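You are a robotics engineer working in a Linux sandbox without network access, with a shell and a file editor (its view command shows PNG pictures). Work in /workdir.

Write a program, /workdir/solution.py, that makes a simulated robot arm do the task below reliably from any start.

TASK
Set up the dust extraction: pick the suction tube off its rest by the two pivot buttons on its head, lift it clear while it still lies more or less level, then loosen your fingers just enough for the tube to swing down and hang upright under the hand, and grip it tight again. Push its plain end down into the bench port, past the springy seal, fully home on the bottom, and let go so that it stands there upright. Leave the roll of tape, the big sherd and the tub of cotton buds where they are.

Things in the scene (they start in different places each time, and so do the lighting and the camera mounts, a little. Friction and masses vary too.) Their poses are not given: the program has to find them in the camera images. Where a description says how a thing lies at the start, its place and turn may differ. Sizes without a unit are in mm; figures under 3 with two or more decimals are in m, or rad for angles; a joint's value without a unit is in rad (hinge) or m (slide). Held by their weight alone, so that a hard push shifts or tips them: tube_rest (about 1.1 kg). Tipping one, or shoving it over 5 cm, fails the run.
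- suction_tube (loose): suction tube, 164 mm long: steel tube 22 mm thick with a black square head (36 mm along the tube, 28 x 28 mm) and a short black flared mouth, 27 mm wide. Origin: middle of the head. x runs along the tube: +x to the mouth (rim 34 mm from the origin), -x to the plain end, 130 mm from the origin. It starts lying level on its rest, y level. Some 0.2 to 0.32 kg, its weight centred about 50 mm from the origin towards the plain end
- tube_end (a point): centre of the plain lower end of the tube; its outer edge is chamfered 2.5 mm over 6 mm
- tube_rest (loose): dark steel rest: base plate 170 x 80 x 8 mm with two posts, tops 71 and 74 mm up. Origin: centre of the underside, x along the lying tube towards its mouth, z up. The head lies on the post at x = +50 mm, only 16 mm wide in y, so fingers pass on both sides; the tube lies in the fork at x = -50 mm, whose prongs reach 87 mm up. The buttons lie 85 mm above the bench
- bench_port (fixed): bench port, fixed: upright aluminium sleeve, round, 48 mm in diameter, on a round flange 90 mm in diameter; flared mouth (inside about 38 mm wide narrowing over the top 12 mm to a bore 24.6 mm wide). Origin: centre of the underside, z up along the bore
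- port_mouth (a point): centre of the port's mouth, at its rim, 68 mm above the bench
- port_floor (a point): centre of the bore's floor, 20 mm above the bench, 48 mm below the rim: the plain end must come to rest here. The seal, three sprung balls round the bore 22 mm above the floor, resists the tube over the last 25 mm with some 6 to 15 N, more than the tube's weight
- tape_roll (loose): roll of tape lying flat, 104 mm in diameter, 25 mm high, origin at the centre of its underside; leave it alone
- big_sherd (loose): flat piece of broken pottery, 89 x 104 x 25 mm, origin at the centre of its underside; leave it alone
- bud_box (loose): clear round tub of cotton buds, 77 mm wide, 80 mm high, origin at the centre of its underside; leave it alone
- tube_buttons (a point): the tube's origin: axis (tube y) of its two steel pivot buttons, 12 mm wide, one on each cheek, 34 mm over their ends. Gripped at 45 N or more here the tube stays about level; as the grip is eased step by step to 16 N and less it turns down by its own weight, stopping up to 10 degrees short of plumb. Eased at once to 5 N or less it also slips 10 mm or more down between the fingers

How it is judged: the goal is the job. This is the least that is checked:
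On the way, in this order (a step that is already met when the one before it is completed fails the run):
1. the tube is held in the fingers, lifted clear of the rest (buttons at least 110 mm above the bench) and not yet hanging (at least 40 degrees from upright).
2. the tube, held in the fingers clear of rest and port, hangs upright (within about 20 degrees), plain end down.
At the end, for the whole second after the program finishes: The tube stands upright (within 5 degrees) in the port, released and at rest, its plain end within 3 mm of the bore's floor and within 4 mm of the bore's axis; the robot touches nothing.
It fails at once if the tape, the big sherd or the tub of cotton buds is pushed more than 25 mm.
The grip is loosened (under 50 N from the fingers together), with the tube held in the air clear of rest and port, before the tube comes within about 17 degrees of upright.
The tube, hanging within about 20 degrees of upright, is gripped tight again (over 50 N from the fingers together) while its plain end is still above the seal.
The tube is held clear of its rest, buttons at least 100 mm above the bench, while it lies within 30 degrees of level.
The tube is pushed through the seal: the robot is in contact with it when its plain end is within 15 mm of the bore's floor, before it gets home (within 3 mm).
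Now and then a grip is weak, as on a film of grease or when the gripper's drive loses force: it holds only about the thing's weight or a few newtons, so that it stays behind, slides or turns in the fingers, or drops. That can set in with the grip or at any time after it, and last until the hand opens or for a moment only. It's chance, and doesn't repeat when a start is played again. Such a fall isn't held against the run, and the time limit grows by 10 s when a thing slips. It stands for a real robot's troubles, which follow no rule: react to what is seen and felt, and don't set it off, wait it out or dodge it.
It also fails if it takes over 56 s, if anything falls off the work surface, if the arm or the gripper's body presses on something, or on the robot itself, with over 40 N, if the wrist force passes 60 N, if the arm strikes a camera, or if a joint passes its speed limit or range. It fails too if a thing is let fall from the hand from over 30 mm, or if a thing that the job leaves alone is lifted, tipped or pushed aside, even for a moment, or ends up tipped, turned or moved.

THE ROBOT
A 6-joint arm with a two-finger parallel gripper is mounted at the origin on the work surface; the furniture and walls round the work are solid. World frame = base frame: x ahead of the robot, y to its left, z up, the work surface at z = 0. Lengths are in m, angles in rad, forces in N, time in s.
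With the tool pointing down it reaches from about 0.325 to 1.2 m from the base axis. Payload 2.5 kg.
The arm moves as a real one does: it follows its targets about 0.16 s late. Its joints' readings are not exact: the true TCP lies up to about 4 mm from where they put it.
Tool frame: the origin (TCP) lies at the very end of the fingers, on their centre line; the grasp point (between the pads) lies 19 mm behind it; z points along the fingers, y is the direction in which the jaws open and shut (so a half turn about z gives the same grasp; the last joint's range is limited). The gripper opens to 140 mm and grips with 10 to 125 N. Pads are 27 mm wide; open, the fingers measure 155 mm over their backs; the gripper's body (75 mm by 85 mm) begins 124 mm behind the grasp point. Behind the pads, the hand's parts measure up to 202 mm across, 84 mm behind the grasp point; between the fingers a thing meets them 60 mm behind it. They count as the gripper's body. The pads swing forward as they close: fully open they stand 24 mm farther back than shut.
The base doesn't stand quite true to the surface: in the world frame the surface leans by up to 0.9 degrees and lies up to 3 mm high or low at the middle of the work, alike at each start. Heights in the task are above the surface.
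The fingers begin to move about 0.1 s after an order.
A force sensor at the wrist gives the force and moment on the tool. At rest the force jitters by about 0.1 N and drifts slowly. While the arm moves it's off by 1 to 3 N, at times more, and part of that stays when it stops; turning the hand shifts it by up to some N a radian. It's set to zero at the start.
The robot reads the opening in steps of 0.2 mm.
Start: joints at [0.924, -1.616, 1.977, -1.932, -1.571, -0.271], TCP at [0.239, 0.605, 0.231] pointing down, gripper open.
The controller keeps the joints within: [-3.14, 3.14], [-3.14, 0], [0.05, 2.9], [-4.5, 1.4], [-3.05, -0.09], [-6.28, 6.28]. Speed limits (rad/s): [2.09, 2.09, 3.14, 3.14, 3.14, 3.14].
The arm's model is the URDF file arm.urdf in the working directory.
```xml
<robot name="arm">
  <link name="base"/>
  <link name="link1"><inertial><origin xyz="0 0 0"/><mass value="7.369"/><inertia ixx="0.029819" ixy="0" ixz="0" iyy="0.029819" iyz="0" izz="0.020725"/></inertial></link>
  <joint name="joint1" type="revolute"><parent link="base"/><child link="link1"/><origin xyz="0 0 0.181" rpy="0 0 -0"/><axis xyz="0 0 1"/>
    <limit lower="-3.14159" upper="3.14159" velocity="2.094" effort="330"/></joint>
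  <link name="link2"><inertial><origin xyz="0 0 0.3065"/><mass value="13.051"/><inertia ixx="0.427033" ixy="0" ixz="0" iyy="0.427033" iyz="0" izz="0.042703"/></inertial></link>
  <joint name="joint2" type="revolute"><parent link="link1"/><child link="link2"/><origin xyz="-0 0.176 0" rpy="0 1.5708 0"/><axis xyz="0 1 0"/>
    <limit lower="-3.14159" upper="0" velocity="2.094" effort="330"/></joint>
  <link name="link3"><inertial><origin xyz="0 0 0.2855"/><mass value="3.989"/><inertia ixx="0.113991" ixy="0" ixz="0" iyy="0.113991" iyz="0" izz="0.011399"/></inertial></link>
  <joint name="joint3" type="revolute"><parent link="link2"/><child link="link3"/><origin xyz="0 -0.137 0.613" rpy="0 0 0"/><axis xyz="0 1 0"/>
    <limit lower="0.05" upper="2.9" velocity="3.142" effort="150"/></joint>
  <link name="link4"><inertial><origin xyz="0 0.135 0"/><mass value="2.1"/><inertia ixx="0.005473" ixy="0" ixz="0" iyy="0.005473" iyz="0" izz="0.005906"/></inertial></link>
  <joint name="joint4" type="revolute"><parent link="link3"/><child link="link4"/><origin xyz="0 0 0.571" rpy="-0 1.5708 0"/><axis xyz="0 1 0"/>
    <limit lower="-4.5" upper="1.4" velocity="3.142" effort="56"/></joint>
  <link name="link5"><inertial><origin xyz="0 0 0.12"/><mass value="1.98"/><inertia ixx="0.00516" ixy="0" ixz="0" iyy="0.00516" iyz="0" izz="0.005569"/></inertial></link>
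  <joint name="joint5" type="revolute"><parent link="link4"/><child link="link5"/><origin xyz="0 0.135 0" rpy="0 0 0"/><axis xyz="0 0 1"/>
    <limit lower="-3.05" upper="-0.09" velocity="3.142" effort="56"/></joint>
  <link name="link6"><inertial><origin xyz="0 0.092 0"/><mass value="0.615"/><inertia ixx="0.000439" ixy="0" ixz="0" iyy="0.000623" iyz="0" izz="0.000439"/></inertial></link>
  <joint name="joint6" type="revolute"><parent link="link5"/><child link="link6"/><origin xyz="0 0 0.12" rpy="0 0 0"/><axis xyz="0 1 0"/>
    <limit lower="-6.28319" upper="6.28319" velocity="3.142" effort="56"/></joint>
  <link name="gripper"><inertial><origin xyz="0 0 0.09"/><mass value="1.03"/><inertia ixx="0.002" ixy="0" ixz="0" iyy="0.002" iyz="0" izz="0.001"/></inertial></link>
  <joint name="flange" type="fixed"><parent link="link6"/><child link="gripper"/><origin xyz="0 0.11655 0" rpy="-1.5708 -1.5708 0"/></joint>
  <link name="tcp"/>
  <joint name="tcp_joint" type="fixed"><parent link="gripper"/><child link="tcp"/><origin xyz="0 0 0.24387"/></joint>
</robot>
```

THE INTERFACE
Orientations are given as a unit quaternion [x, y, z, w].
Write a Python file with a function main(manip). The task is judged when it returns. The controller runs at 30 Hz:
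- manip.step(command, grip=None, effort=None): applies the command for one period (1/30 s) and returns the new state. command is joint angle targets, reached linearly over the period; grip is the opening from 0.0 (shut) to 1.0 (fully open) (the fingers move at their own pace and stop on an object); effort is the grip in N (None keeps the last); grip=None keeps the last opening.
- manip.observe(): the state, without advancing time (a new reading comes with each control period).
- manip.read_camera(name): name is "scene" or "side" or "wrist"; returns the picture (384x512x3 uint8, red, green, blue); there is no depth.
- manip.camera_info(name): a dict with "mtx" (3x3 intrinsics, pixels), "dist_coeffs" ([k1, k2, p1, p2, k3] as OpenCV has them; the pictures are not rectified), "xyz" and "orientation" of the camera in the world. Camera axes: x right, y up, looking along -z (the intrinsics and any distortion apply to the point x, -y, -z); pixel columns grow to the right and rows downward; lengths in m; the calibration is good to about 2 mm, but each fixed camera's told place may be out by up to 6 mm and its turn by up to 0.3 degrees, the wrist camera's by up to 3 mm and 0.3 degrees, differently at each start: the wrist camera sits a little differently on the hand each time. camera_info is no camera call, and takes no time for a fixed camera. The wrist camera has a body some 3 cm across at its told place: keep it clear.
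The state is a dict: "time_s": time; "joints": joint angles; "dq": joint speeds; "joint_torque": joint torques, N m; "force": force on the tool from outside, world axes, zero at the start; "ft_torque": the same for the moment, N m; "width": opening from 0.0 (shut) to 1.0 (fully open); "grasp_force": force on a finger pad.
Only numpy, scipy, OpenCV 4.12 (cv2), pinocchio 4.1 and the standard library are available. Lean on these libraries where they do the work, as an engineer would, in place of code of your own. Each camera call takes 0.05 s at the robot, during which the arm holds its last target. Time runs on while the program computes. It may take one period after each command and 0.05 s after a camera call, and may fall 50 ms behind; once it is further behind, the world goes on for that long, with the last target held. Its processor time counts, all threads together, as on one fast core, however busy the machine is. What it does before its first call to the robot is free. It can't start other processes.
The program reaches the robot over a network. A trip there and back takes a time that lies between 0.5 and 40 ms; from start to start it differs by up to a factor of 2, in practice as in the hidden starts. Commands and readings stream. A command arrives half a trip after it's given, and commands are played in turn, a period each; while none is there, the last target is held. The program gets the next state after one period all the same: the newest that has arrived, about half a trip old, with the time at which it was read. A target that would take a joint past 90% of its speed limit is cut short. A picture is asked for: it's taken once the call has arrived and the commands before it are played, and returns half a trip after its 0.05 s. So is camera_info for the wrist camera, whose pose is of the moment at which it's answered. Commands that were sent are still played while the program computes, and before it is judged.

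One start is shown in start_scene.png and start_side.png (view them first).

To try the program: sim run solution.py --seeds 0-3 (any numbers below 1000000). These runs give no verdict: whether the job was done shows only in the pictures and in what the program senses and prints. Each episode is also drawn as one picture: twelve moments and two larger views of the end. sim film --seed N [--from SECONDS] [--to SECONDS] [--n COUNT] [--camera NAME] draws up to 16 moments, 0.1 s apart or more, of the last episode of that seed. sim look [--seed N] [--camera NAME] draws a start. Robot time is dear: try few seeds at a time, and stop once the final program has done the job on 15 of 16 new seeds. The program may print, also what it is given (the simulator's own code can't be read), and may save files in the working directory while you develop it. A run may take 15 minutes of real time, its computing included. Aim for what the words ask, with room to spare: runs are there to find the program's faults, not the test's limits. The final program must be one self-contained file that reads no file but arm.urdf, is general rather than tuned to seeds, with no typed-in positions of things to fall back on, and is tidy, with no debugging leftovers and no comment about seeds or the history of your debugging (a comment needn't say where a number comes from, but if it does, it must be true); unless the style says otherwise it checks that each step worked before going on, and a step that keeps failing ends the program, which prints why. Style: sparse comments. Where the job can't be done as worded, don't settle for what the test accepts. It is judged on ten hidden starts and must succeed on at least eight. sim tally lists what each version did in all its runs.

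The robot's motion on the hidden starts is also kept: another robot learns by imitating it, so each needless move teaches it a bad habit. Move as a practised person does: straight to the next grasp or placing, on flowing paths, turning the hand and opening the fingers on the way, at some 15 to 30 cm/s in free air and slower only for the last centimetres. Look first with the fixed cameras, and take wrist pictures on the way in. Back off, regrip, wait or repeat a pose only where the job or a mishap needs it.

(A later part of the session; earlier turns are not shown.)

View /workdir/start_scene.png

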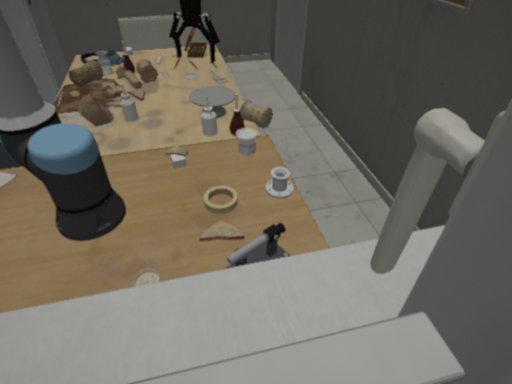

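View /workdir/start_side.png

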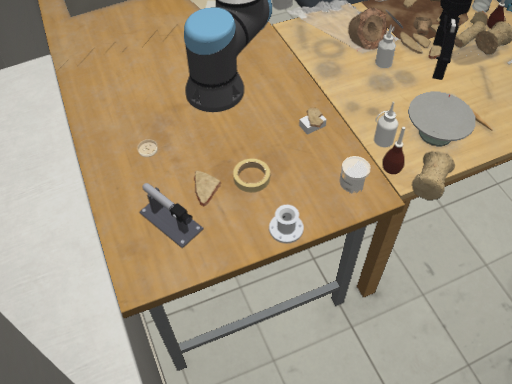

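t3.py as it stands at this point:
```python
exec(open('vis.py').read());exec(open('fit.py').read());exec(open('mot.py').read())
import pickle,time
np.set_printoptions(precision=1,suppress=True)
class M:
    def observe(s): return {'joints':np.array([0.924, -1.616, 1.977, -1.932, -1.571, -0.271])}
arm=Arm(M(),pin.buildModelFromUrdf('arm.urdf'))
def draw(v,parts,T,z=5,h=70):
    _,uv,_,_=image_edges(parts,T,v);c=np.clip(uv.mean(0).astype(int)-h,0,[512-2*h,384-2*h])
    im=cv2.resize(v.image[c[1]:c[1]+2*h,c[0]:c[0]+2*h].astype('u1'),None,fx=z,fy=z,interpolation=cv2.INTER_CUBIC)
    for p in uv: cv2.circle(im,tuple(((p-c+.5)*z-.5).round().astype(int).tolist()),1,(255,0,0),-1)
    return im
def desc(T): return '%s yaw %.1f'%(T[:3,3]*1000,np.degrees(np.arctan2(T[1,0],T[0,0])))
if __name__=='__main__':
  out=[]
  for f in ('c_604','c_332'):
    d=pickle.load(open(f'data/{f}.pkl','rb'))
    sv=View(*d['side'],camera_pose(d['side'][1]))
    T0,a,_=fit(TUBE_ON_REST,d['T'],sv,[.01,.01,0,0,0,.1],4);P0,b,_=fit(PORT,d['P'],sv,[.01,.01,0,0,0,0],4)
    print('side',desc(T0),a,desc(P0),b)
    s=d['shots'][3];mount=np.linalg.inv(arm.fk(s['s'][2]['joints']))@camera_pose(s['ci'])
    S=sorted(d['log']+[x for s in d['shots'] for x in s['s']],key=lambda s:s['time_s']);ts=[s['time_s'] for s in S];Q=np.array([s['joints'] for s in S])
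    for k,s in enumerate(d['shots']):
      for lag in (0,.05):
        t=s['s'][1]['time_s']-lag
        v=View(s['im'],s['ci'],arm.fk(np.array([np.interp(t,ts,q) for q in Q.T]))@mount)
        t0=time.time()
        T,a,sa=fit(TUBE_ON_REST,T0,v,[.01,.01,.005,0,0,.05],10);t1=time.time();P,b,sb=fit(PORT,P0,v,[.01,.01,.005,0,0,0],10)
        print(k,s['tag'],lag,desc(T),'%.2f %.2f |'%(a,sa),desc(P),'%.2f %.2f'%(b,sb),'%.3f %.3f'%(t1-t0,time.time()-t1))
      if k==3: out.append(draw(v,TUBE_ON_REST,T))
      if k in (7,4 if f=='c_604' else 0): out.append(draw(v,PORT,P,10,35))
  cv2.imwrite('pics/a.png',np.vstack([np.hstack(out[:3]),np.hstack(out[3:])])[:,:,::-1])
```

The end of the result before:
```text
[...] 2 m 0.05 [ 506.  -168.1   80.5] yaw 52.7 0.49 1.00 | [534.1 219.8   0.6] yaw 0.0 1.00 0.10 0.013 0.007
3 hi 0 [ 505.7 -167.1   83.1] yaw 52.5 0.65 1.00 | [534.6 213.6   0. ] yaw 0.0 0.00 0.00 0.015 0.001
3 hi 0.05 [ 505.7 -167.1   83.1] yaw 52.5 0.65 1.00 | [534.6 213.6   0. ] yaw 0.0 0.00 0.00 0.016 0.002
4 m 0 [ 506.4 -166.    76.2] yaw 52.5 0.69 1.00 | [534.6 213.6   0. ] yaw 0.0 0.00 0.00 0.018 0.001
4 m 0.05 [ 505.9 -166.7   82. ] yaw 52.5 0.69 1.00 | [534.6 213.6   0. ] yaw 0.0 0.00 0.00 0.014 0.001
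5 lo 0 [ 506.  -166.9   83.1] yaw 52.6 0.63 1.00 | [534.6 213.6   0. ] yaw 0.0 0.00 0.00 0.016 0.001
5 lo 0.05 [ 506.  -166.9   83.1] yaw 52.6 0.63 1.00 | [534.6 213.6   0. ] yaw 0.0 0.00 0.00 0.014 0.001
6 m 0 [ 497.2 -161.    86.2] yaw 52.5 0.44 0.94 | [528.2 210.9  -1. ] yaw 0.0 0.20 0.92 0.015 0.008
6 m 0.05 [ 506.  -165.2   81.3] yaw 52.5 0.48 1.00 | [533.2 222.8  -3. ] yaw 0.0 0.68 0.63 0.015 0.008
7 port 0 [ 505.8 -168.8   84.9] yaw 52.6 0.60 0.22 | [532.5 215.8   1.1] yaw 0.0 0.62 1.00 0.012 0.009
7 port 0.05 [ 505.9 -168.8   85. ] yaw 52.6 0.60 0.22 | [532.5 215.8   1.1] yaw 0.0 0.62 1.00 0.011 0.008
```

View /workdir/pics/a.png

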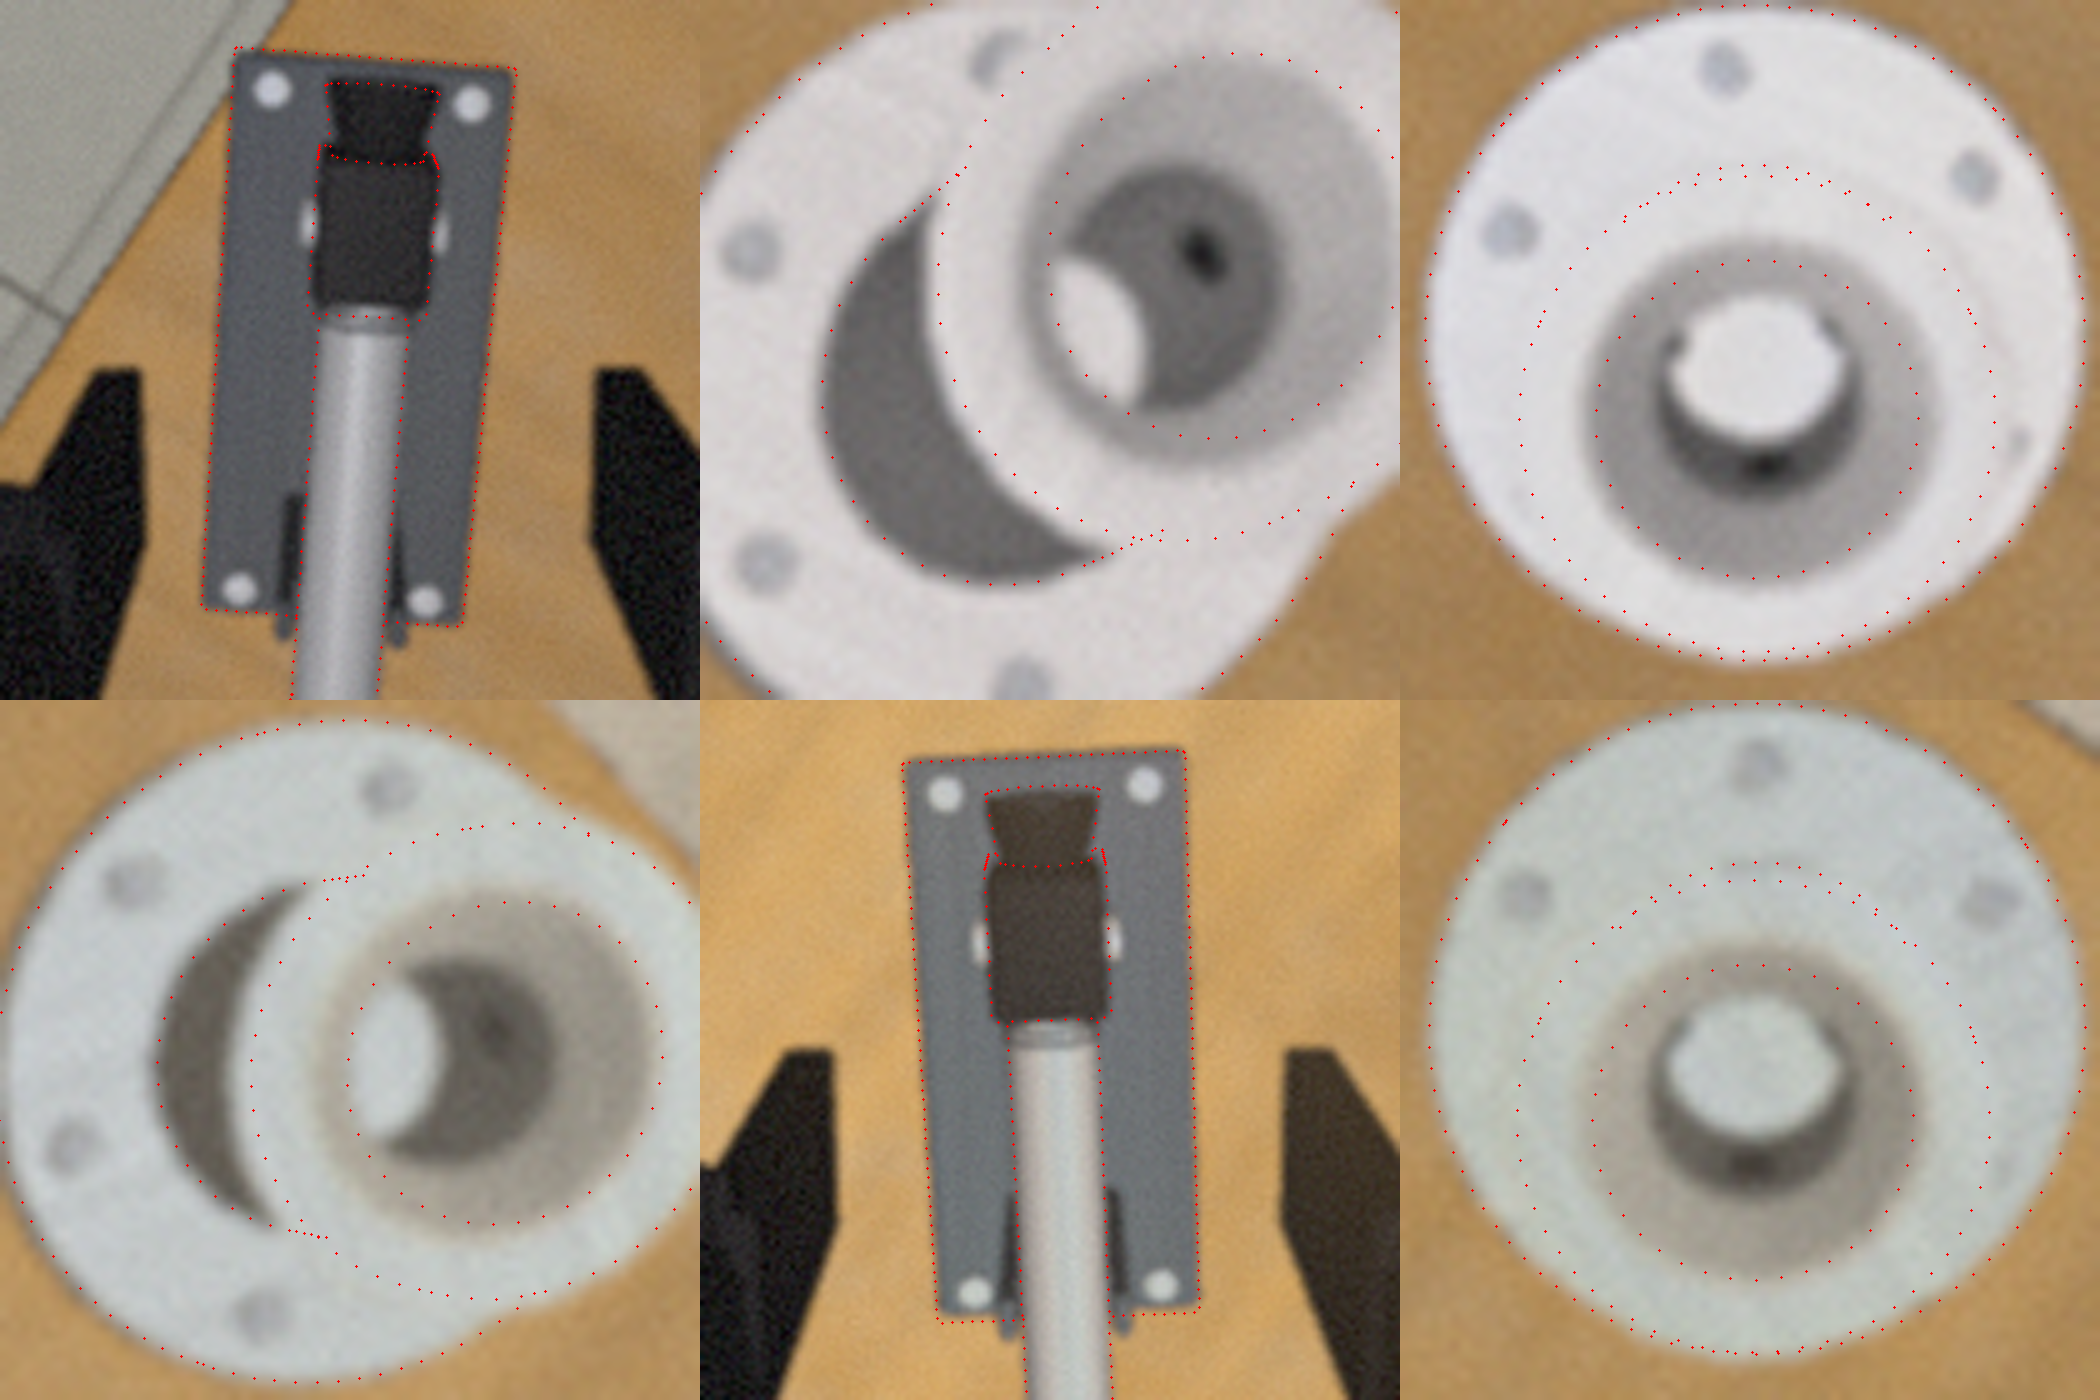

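```bash
cd /workdir; cat > t4.py <<'E'
__name__='x';exec(open('t3.py').read())
V=[]
for f,ks in (('c_604',(3,4,6,7)),('c_332',(0,1,7))):
    d=pickle.load(open(f'data/{f}.pkl','rb'))
    s=d['shots'][3];mount=np.linalg.inv(arm.fk(s['s'][2]['joints']))@camera_pose(s['ci'])
    S=sorted(d['log']+[x for s in d['shots'] for x in s['s']],key=lambda s:s['time_s']);ts=[s['time_s'] for s in S];Q=np.array([s['joints'] for s in S])
    for k in ks:
        s=d['shots'][k];t=s['s'][1]['time_s']-.05
        v=View(s['im'],s['ci'],arm.fk(np.array([np.interp(t,ts,q) for q in Q.T]))@mount)
        V.append([v,fit(PORT,d['P'],v,[.01,.01,.005,0,0,0],10)[0]])
def mk(p): 
    p=np.array(p)/1000
    return [Cone(2,0,p[0],.045,.045),Cone(2,p[0],.06,.024,.024),Cone(2,p[1],.068,p[2],p[2]),Ring(.068,p[3]),Ring(p[4],p[5])]
def sc(p,pr=False):
    t=0
    for v,P in V:
        P,a,_=fit(mk(p),P,v,[.01,.01,.005,0.005,.005,0],4);_,uv,n,_=image_edges(mk(p),P,v);t+=contrast(v,uv,n,0).mean()
        if pr:print(desc(P),a,np.degrees(P[:2,2]))
    return t
p=[6,64,30,21,56,12.3]
for it in range(3):
  for i,st in enumerate((1,2,.3,.3,1,.3)):
    c=[p[:i]+[p[i]+k*st]+p[i+1:] for k in (-2,-1,0,1,2) if i!=1 or p[i]+k*st<68];p=max(c,key=sc)
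  print(p,sc(p))
sc(p,1)
o=[draw(v,mk(p),fit(mk(p),P,v,[.01,.01,.005,0.005,.005,0],4)[0],5,50) for v,P in V]
cv2.imwrite('pics/a.png',np.vstack([np.hstack(o[1:4]),np.hstack(o[4:])])[:,:,::-1])
E
python t4.py
```

View /workdir/pics/a.png

```text
[7, 62, 30.0, 21.0, 54, 11.700000000000001] 503.52414
[7, 62, 30.0, 21.0, 52, 11.100000000000001] 503.52414
[7, 62, 30.0, 21.0, 50, 10.500000000000002] 503.52414
[ 611.1 -115.2   -4.6] yaw 0.0 0.8450704225352113 [-0.1  0.1]
[ 610.9 -115.4   -4.7] yaw 0.0 0.8300970873786407 [-0.1  0.1]
[ 611.2 -113.    -2.1] yaw 0.0 0.8325123152709359 [-0.1  0.1]
[ 611.4 -110.9   -0.1] yaw -0.0 0.7582938388625592 [-0.  -0.1]
[535.8 213.9  -6.6] yaw 0.0 0.8173076923076923 [-0.1  0.1]
[535.5 215.3  -4.5] yaw -0.0 0.8352941176470589 [-0.1 -0. ]
[532.3 215.8  -2.2] yaw 0.0 0.7571428571428571 [-0.   0.1]
```

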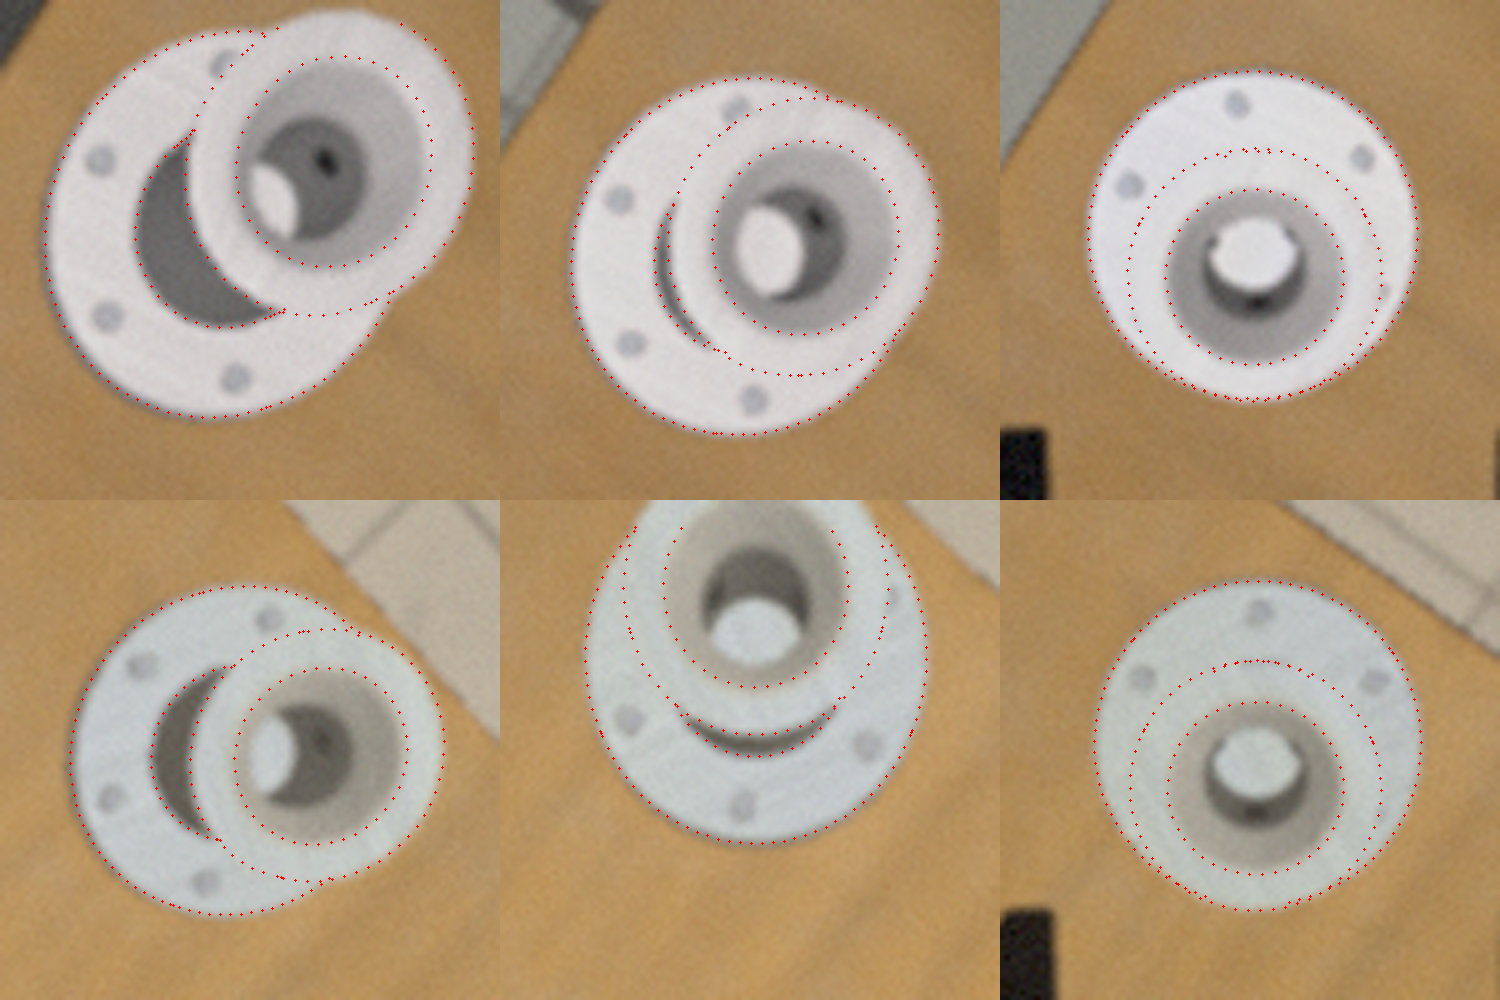

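```bash
cd /workdir; sed -i 's/^PORT = .*/PORT = [Cone(2, 0, 0.007, 0.045, 0.045), Cone(2, 0.007, 0.062, 0.024, 0.024),\n        Cone(2, 0.062, RIM_HEIGHT, 0.030, 0.030), Ring(RIM_HEIGHT, 0.021)]/' fit.py
cat > c2.py <<'E'
import pickle,time
def main(manip):
    model=pin.buildModelFromUrdf('arm.urdf')
    arm=Arm(manip,model)
    wi=manip.camera_info('wrist');mount=np.linalg.inv(arm.fk(arm.q))@camera_pose(wi)
    ci=manip.camera_info('side');im=manip.read_camera('side');v=View(im,ci,camera_pose(ci))
    P,_=find_port(v);T,_=find_tube(v,.085,True)
    T,a,_=fit(TUBE_ON_REST,T,v,[.01,.01,0,0,0,.1],4);P,b,_=fit(PORT,P,v,[.01,.01,0,0,0,0],4)
    yaw=lambda T:np.arctan2(T[1,0],T[0,0])
    shots=[]
    def shot(tag):
        s0=manip.observe();im=manip.read_camera('wrist');s1=manip.observe()
        u=(s1['time_s']-.05-s0['time_s'])/(s1['time_s']-s0['time_s'])
        H=arm.fk(s0['joints']*(1-u)+s1['joints']*u)
        shots.append(dict(tag=tag,im=im,H=H,s=s1))
        return View(im,wi,H@mount)
    arm.grip=.38;arm.effort=80
    arm.add(np.r_[T[:2,3],.25,yaw(T),0]-arm.goal,3.2)
    arm.run(.5);arm.add([0,0,-.165,0,0],1.6,ramp_time=.7)
    arm.run(.8);T,a,_=fit(TUBE_ON_REST,T,shot('in'),[.01,.01,.005,0,0,.05],10);print(a,np.r_[T[:3,3],yaw(T),0]-arm.goal)
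    arm.add(np.r_[T[:3,3],yaw(T),0]-arm.goal,.6);arm.run();arm.wait(.2);shot('at')
    arm.grip=0;arm.wait(.8);shot('closed')
    arm.add([0,0,.15,0,0],1.1);arm.run(.7);shot('lift');arm.run();arm.wait(.5);shot('up')
    for e in (50,40,32,26,22,19,16,13,10):
        arm.effort=e;arm.wait(.4)
        if e in(22,16,10):shot(e)
    arm.effort=100;arm.wait(.5);shot('tight')
    arm.add(np.r_[P[:2,3]-arm.goal[:2],0,0,0],1.6);arm.run(.7);shot('go');arm.run(.3);shot('go');arm.run();arm.wait(.3);shot('port')
    pickle.dump(dict(P=P,T=T,shots=shots,log=arm.log,wi=wi,mount=mount),open('data/d_%d.pkl'%int(T[1,3]*1000+500),'wb'))
E
cat vis.py fit.py mot.py c2.py > run.py; sim run run.py --seeds 0-1; ls data | grep d_
cat > s2.py <<'E'
import pickle,cv2,numpy as np,glob
np.set_printoptions(precision=3,suppress=True,linewidth=200)
o=[]
for f in sorted(glob.glob('data/d_*')):
    d=pickle.load(open(f,'rb'));s=[x['im'][120:384,135:395] for x in d['shots']]
    o+=[np.hstack(s[:6]),np.hstack(s[6:])]
    R=d['shots'][1]['H'][:3,:3]
    for l in d['log'][120::3]: print('%.2f'%l['time_s'],l['effort'],'%.1f %.1f'%(l['width']*140,l['grasp_force']),l['force']@R,l['ft_torque']@R)
cv2.imwrite('pics/a.png',cv2.resize(np.vstack(o)[:,:,::-1],None,fx=1.3,fy=1.3))
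E
python s2.py
```

View /workdir/pics/a.png

```text
seed 0: ran (15.37 s, 0.38 s of it while the program computed)
  peaks (forces smoothed over 0.04 s; joint_speed as a share of its limit): {'wrist_N': 8.73, 'joint_speed': 0.21}
  printed:
    0.8093841642228738 [ 0.00079048 -0.00074709 -0.00460099 -0.00039872  0.        ]
seed 1: ran (15.37 s, 0.37 s of it while the program computed)
  peaks (forces smoothed over 0.04 s; joint_speed as a share of its limit): {'wrist_N': 10.24, 'joint_speed': 0.36}
  printed:
    0.6461988304093568 [-0.00245774  0.0027751  -0.00165599  0.01141923  0.        ]
seed 0 drawn, picture: /workdir/pics/film_16_0.png
seed 1 drawn, picture: /workdir/pics/film_16_1.png
2 run
d_333.pkl
d_599.pkl
4.52 80 53.2 0.0 [0.358 0.097 0.235] [ 0.002 -0.001 -0.   ]
4.62 80 53.2 0.0 [ 0.076 -0.003  0.34 ] [ 0.005 -0.007 -0.002]
4.72 80 53.2 0.0 [-0.03   0.105  0.529] [-0.001 -0.006 -0.004]
4.82 80 53.2 0.0 [ 0.123 -0.138  0.285] [ 0.    -0.005  0.001]
4.92 80 53.2 0.0 [ 0.009 -0.026  0.018] [-0.006 -0.008  0.006]
5.08 80 53.2 0.0 [ 0.007 -0.14  -0.182] [-0.008  0.004 -0.002]
5.18 80 49.1 0.0 [-0.032 -0.078 -0.226] [-0.009 -0.005 -0.001]
5.28 80 30.4 78.3 [ 0.335 -0.445 -5.75 ] [ 0.253  0.129 -0.048]
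5.38 80 30.4 78.3 [-0.065 -0.965 -6.701] [ 0.326 -0.021 -0.02 ]
5.48 80 30.4 78.3 [ 0.053 -1.019 -6.496] [ 0.327 -0.021 -0.026]
5.58 80 30.4 78.3 [-0.073 -1.05  -6.683] [ 0.317 -0.015 -0.02 ]
5.68 80 30.4 78.3 [-0.088 -0.906 -6.563] [ 0.321 -0.02  -0.022]
5.78 80 30.4 78.3 [-0.009 -0.882 -6.548] [ 0.324 -0.011 -0.025]
5.94 80 30.4 78.3 [-0.044 -1.    -6.635] [ 0.325 -0.016 -0.016]
6.04 80 30.4 78.2 [ 0.068  1.031 -2.778] [-0.338  0.027 -0.035]
6.14 80 30.4 78.4 [-0.018 -0.044  2.575] [-0.062  0.004 -0.024]
6.24 80 30.4 78.4 [ 0.183 -0.473  4.299] [ 0.     0.185 -0.006]
6.40 80 30.4 78.5 [ 0.495 -0.362  1.065] [-0.021  0.142 -0.006]
6.50 80 30.4 78.4 [-0.234  0.153  5.195] [0.026 0.178 0.005]
6.60 80 30.4 78.4 [-0.033 -0.251  4.376] [-0.011  0.161 -0.002]
6.70 80 30.4 78.4 [-1.79   0.018  2.782] [-0.02   0.148 -0.001]
6.80 80 30.4 78.5 [ 0.001 -0.689  3.603] [-0.021  0.15   0.   ]
6.90 80 30.4 78.5 [-0.114  0.06   2.297] [-0.017  0.138 -0.005]
7.00 80 30.4 78.5 [-0.222 -0.104  1.85 ] [-0.01   0.147 -0.001]
7.10 80 30.4 78.5 [-0.109 -0.305  2.165] [-0.009  0.144  0.008]
7.20 80 30.4 78.5 [-0.216 -0.243  2.963] [-0.01   0.146  0.004]
7.30 80 30.4 78.5 [-0.272 -0.044  3.25 ] [-0.009  0.153 -0.008]
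7.40 80 30.4 78.5 [-0.138  0.006  3.165] [-0.009  0.155  0.001]
7.50 80 30.4 78.5 [-0.119 -0.161  3.05 ] [-0.013  0.146 -0.005]
7.67 50 30.4 78.5 [-0.2   -0.081  3.134] [-0.006  0.148 -0.   ]
7.77 50 30.4 78.5 [-0.156 -0.122  3.132] [-0.019  0.154 -0.001]
7.87 50 30.4 78.5 [-0.162 -0.112  3.047] [-0.015  0.15   0.001]
7.97 50 30.4 78.5 [-0.126 -0.004  3.121] [-0.008  0.15   0.001]
8.07 40 30.4 78.5 [-0.073 -0.106  3.194] [-0.015  0.15  -0.004]
8.17 40 30.4 78.5 [-0.14  -0.126  3.149] [-0.008  0.151 -0.001]
8.27 40 30.4 78.5 [-0.179 -0.091  3.278] [-0.018  0.152 -0.004]
8.37 40 30.4 78.5 [-0.235 -0.152  3.044] [-0.01   0.149 -0.004]
8.47 32 30.4 78.5 [-0.187 -0.016  3.115] [-0.017  0.148  0.002]
8.57 32 30.4 78.5 [-0.225 -0.158  3.134] [-0.008  0.156 -0.   ]
8.67 32 30.4 78.5 [-0.157 -0.227  3.098] [-0.008  0.157 -0.005]
8.77 32 30.4 78.5 [-0.192  0.025  3.028] [-0.003  0.148 -0.001]
8.87 26 30.4 78.5 [-0.194 -0.167  3.018] [-0.009  0.147  0.006]
8.97 26 30.4 78.5 [-0.147 -0.054  3.049] [-0.012  0.149 -0.008]
9.07 26 30.4 78.5 [-0.145 -0.235  3.123] [-0.012  0.151 -0.006]
9.17 26 30.4 78.5 [-0.295 -0.12   3.15 ] [-0.012  0.151 -0.   ]
9.27 22 30.4 78.5 [-0.037 -0.055  3.104] [-0.013  0.15   0.005]
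9.37 22 30.4 78.5 [-0.116 -0.026  3.045] [-0.003  0.152 -0.001]
9.47 22 30.4 78.5 [-0.092 -0.063  3.077] [-0.014  0.154 -0.002]
9.57 22 30.4 78.5 [-0.203 -0.006  3.111] [-0.01   0.156  0.002]
9.72 19 30.4 78.5 [-0.182  0.034  3.175] [-0.009  0.158 -0.009]
9.82 19 30.4 78.5 [-0.204 -0.128  3.164] [-0.014  0.149  0.004]
9.93 19 30.4 78.5 [-0.161 -0.137  3.024] [-0.011  0.153 -0.005]
10.03 19 30.4 78.5 [-0.18  -0.156  3.141] [-0.001  0.148  0.001]
10.12 16 30.4 78.5 [-0.101 -0.176  2.984] [-0.005  0.153  0.001]
10.22 16 30.4 78.5 [-0.161 -0.107  3.133] [-0.008  0.151 -0.009]
10.32 16 30.4 78.5 [-0.155 -0.123  3.061] [-0.013  0.16  -0.   ]
10.43 16 30.4 78.5 [-0.081 -0.139  3.059] [-0.012  0.158 -0.008]
10.58 13 30.4 78.5 [-0.199 -0.024  3.08 ] [-0.012  0.152 -0.004]
10.68 13 30.4 78.5 [-0.22  -0.114  3.097] [-0.01   0.149  0.003]
10.78 13 30.4 78.5 [-0.046 -0.158  3.177] [-0.014  0.157  0.002]
10.88 13 30.4 78.5 [-0.139  0.05   3.041] [-0.009  0.159 -0.004]
10.98 10 30.4 78.4 [-0.173 -0.08   3.133] [-0.013  0.154  0.003]
11.08 10 30.4 78.4 [-0.155 -0.2    2.936] [-0.01   0.148 -0.001]
11.18 10 30.4 78.4 [-0.16  -0.051  3.15 ] [-0.01   0.151 -0.006]
11.28 10 30.4 78.4 [-0.147 -0.003  3.043] [-0.014  0.147 -0.008]
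11.45 100 29.3 103.9 [-0.148 -0.072  3.219] [ 0.001  0.157 -0.003]
11.55 100 29.3 103.8 [-0.049 -0.043  3.089] [-0.012  0.154 -0.001]
11.65 100 29.3 103.8 [-0.103 -0.064  3.152] [-0.02   0.16  -0.005]
11.75 100 29.3 103.8 [-0.036 -0.097  3.08 ] [-0.021  0.147 -0.001]
11.85 100 29.3 103.8 [-0.173 -0.017  3.05 ] [-0.009  0.152 -0.001]
12.01 100 29.3 103.8 [-0.211 -0.012  3.044] [-0.014  0.149 -0.001]
12.11 100 29.3 103.8 [-0.462  0.087  3.226] [-0.036  0.112 -0.   ]
12.21 100 29.3 103.8 [-0.873  0.443  2.798] [-0.111  0.001 -0.005]
12.31 100 29.3 103.8 [-1.421  1.162  3.1  ] [-0.175 -0.111 -0.002]
12.41 100 29.3 103.8 [-2.059  0.948  2.32 ] [-0.194 -0.118 -0.012]
12.51 100 29.3 103.8 [-1.388  0.017  1.655] [-0.139 -0.032 -0.012]
12.61 100 29.3 103.8 [-0.391  0.174  2.854] [-0.069  0.092 -0.004]
12.71 100 29.3 103.8 [-1.097  0.25   1.756] [-0.032  0.135  0.002]
12.81 100 29.3 103.8 [-0.05  -0.062  3.021] [-0.021  0.159 -0.004]
12.97 100 29.3 103.8 [ 3.612 -2.153  2.304] [0.37  0.781 0.019]
13.07 100 29.3 100.9 [-1.533  0.708  1.345] [-0.143 -0.252 -0.009]
13.17 100 29.3 100.7 [-0.091  0.054  1.843] [-0.11   0.043 -0.008]
13.27 100 29.3 100.7 [1.036 0.183 2.948] [-0.013  0.164 -0.001]
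13.43 100 29.3 100.7 [ 2.514 -2.138  3.155] [0.335 0.699 0.018]
13.53 100 29.3 100.7 [ 0.007 -0.444  3.316] [0.029 0.203 0.006]
13.63 100 29.3 100.7 [ 0.672 -0.353  3.212] [0.106 0.33  0.006]
13.73 100 29.3 100.7 [ 0.818 -0.616  3.107] [0.096 0.315 0.008]
13.83 100 29.3 100.7 [0.333 0.101 3.336] [ 0.025  0.228 -0.003]
13.93 100 29.3 100.7 [ 0.052 -0.168  3.171] [-0.011  0.177 -0.002]
4.53 80 53.2 0.0 [ 1.168 -0.002  0.948] [-0.015  0.058  0.017]
4.63 80 53.2 0.0 [1.391 0.297 0.787] [-0.031  0.044  0.01 ]
4.73 80 53.2 0.0 [1.579 0.57  0.269] [-0.019  0.048  0.012]
4.83 80 53.2 0.0 [1.331 0.612 0.379] [-0.022  0.053  0.015]
4.93 80 53.2 0.0 [1.242 0.336 0.08 ] [-0.017  0.046  0.01 ]
5.09 80 53.2 0.0 [1.234 0.535 0.041] [-0.023  0.045  0.011]
5.19 80 49.1 0.0 [1.319 0.603 0.087] [-0.013  0.055  0.015]
5.29 80 30.7 78.5 [ 0.647  0.279 -4.309] [ 0.077 -0.229  0.004]
5.39 80 30.7 78.5 [ 0.551  0.51  -5.102] [ 0.009 -0.161  0.019]
5.49 80 30.7 78.5 [ 0.689  0.405 -5.119] [ 0.02  -0.169  0.007]
5.59 80 30.7 78.5 [ 0.46   0.557 -4.987] [ 0.013 -0.171  0.014]
5.69 80 30.7 78.5 [ 0.559  0.51  -5.061] [ 0.018 -0.174  0.006]
5.79 80 30.7 78.5 [ 0.689  0.501 -5.178] [ 0.015 -0.174  0.006]
5.95 80 30.7 78.5 [ 0.619  0.439 -5.059] [ 0.006 -0.172  0.014]
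6.05 80 30.7 78.3 [ 1.905 -0.178 -1.551] [0.238 0.231 0.028]
6.15 80 30.7 78.3 [1.265 0.405 2.582] [0.023 0.097 0.031]
6.25 80 30.7 78.4 [1.133 0.957 3.923] [-0.022  0.179  0.01 ]
6.42 80 30.7 78.4 [0.789 0.805 1.351] [-0.005  0.188  0.015]
6.52 80 30.7 78.4 [1.026 1.609 4.956] [-0.041  0.172  0.014]
6.62 80 30.7 78.4 [1.047 0.507 3.602] [-0.017  0.187  0.014]
6.72 80 30.7 78.4 [2.078 0.513 2.28 ] [-0.013  0.199  0.013]
6.82 80 30.7 78.4 [1.745 0.575 2.378] [-0.006  0.185  0.016]
6.92 80 30.7 78.4 [0.777 0.977 1.128] [-0.022  0.186  0.02 ]
7.02 80 30.7 78.4 [1.322 0.659 1.364] [-0.014  0.168  0.01 ]
7.12 80 30.7 78.4 [1.04  0.442 1.673] [-0.015  0.172  0.018]
7.22 80 30.7 78.4 [1.123 0.44  2.57 ] [-0.016  0.185  0.01 ]
7.32 80 30.7 78.4 [1.386 0.438 2.83 ] [-0.022  0.196  0.013]
7.42 80 30.7 78.4 [1.273 0.537 2.972] [-0.015  0.189  0.018]
7.52 80 30.7 78.4 [1.453 0.462 2.908] [-0.017  0.19   0.011]
7.67 50 30.7 78.4 [1.405 0.45  2.884] [-0.013  0.19   0.008]
7.78 50 30.7 78.4 [1.406 0.433 2.912] [-0.022  0.198  0.015]
7.88 50 30.7 78.4 [1.364 0.374 3.057] [-0.013  0.188  0.011]
7.97 50 30.7 78.4 [1.402 0.494 2.962] [-0.007  0.191  0.015]
8.07 40 30.7 78.4 [1.425 0.291 2.912] [-0.014  0.195  0.019]
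8.18 40 30.7 78.4 [1.425 0.343 2.892] [-0.014  0.194  0.005]
8.28 40 30.7 78.4 [1.453 0.335 3.011] [-0.012  0.194  0.019]
8.38 40 31.7 47.9 [2.398 0.578 5.834] [-0.026  0.717  0.011]
8.47 32 31.7 48.1 [1.593 0.462 3.267] [-0.01   0.303  0.016]
8.57 32 31.7 48.2 [1.411 0.503 2.746] [-0.008  0.175  0.021]
8.68 32 31.7 48.1 [1.356 0.534 2.803] [-0.01   0.16   0.013]
8.78 32 31.7 48.1 [1.536 0.362 2.83 ] [-0.016  0.171  0.009]
8.88 26 31.7 48.1 [1.459 0.554 2.921] [-0.018  0.183  0.021]
8.97 26 31.7 48.1 [1.537 0.538 2.884] [-0.016  0.181  0.012]
9.07 26 31.7 48.1 [1.403 0.445 2.79 ] [-0.016  0.187  0.019]
9.18 26 31.7 48.1 [1.401 0.527 2.754] [-0.017  0.182  0.013]
9.28 22 31.7 48.1 [1.339 0.407 2.752] [-0.013  0.184  0.017]
9.38 22 31.7 48.1 [1.43  0.403 2.813] [-0.013  0.19   0.015]
9.47 22 31.7 48.1 [1.414 0.383 2.828] [-0.015  0.184  0.006]
9.57 22 31.7 48.1 [1.412 0.474 2.874] [-0.011  0.189  0.009]
9.74 19 31.7 48.1 [1.228 0.608 2.821] [-0.022  0.177  0.015]
9.84 19 31.7 48.1 [1.483 0.544 2.776] [-0.013  0.179  0.013]
9.94 19 31.7 48.1 [1.419 0.427 2.894] [-0.018  0.191  0.018]
10.04 19 31.7 48.1 [1.355 0.577 2.767] [-0.014  0.195  0.017]
10.14 16 31.7 48.1 [1.286 0.55  2.788] [-0.023  0.176  0.015]
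10.24 16 31.7 48.1 [1.455 0.5   2.724] [-0.021  0.186  0.009]
10.34 16 31.7 48.1 [1.419 0.489 2.835] [-0.023  0.19   0.018]
10.44 16 31.7 48.1 [1.348 0.456 2.727] [-0.019  0.188  0.013]
10.60 13 31.7 48.1 [1.472 0.374 2.676] [-0.017  0.19   0.02 ]
10.70 13 31.7 48.1 [1.443 0.427 2.829] [-0.021  0.189  0.011]
10.80 13 31.7 48.1 [1.383 0.499 2.892] [-0.012  0.199  0.019]
10.90 13 31.7 48.1 [1.379 0.416 2.72 ] [-0.024  0.189  0.009]
11.00 10 31.7 48.1 [1.463 0.399 2.91 ] [-0.021  0.187  0.013]
11.10 10 31.7 48.1 [1.506 0.573 2.779] [-0.022  0.186  0.015]
11.20 10 31.7 48.1 [1.443 0.462 2.804] [-0.012  0.184  0.02 ]
11.30 10 31.7 48.1 [1.426 0.493 2.766] [-0.016  0.191  0.007]
11.46 100 29.4 102.3 [1.264 0.468 2.851] [-0.018  0.139  0.015]
11.56 100 29.4 102.2 [1.433 0.574 2.74 ] [-0.02   0.187  0.016]
11.66 100 29.4 102.2 [1.408 0.533 2.738] [-0.014  0.189  0.012]
11.76 100 29.4 102.2 [1.324 0.482 2.804] [-0.012  0.185  0.007]
11.86 100 29.4 102.2 [1.311 0.365 2.692] [-0.015  0.19   0.013]
12.02 100 29.4 102.2 [1.405 0.426 2.887] [-0.017  0.197  0.025]
12.12 100 29.4 102.2 [1.359 0.319 2.847] [0.006 0.17  0.019]
12.22 100 29.4 102.2 [0.868 0.23  2.677] [0.036 0.11  0.019]
12.32 100 29.4 102.2 [ 0.454 -0.314  2.862] [0.091 0.045 0.012]
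12.42 100 29.4 102.2 [-0.431 -0.18   2.835] [0.083 0.045 0.019]
12.52 100 29.4 102.2 [ 0.028 -0.4    2.873] [0.061 0.078 0.007]
12.62 100 29.4 102.2 [0.561 0.273 2.184] [0.015 0.149 0.021]
12.72 100 29.4 102.2 [1.145 0.98  2.913] [-0.     0.173  0.019]
12.82 100 29.4 102.2 [1.138 0.904 2.917] [-0.02   0.182  0.013]
12.97 100 29.4 102.2 [3.618 1.702 2.323] [-0.242  0.508 -0.001]
13.07 100 29.4 102.2 [ 0.812 -0.485  2.708] [0.071 0.067 0.02 ]
13.18 100 29.4 102.2 [0.869 0.141 2.302] [0.029 0.125 0.006]
13.28 100 29.4 102.2 [0.707 0.414 3.42 ] [-0.02   0.19   0.016]
13.44 100 29.4 102.2 [2.219 1.533 2.357] [-0.232  0.459  0.005]
13.54 100 29.4 102.2 [0.872 0.295 2.848] [-0.034  0.196  0.016]
13.64 100 29.4 102.2 [1.609 1.133 3.051] [-0.097  0.279  0.019]
13.74 100 29.4 102.2 [1.603 0.819 2.64 ] [-0.087  0.269  0.011]
13.84 100 29.4 102.2 [1.403 0.691 2.687] [-0.044  0.215  0.014]
13.94 100 29.4 102.2 [1.074 0.552 2.618] [-0.027  0.185  0.012]
```

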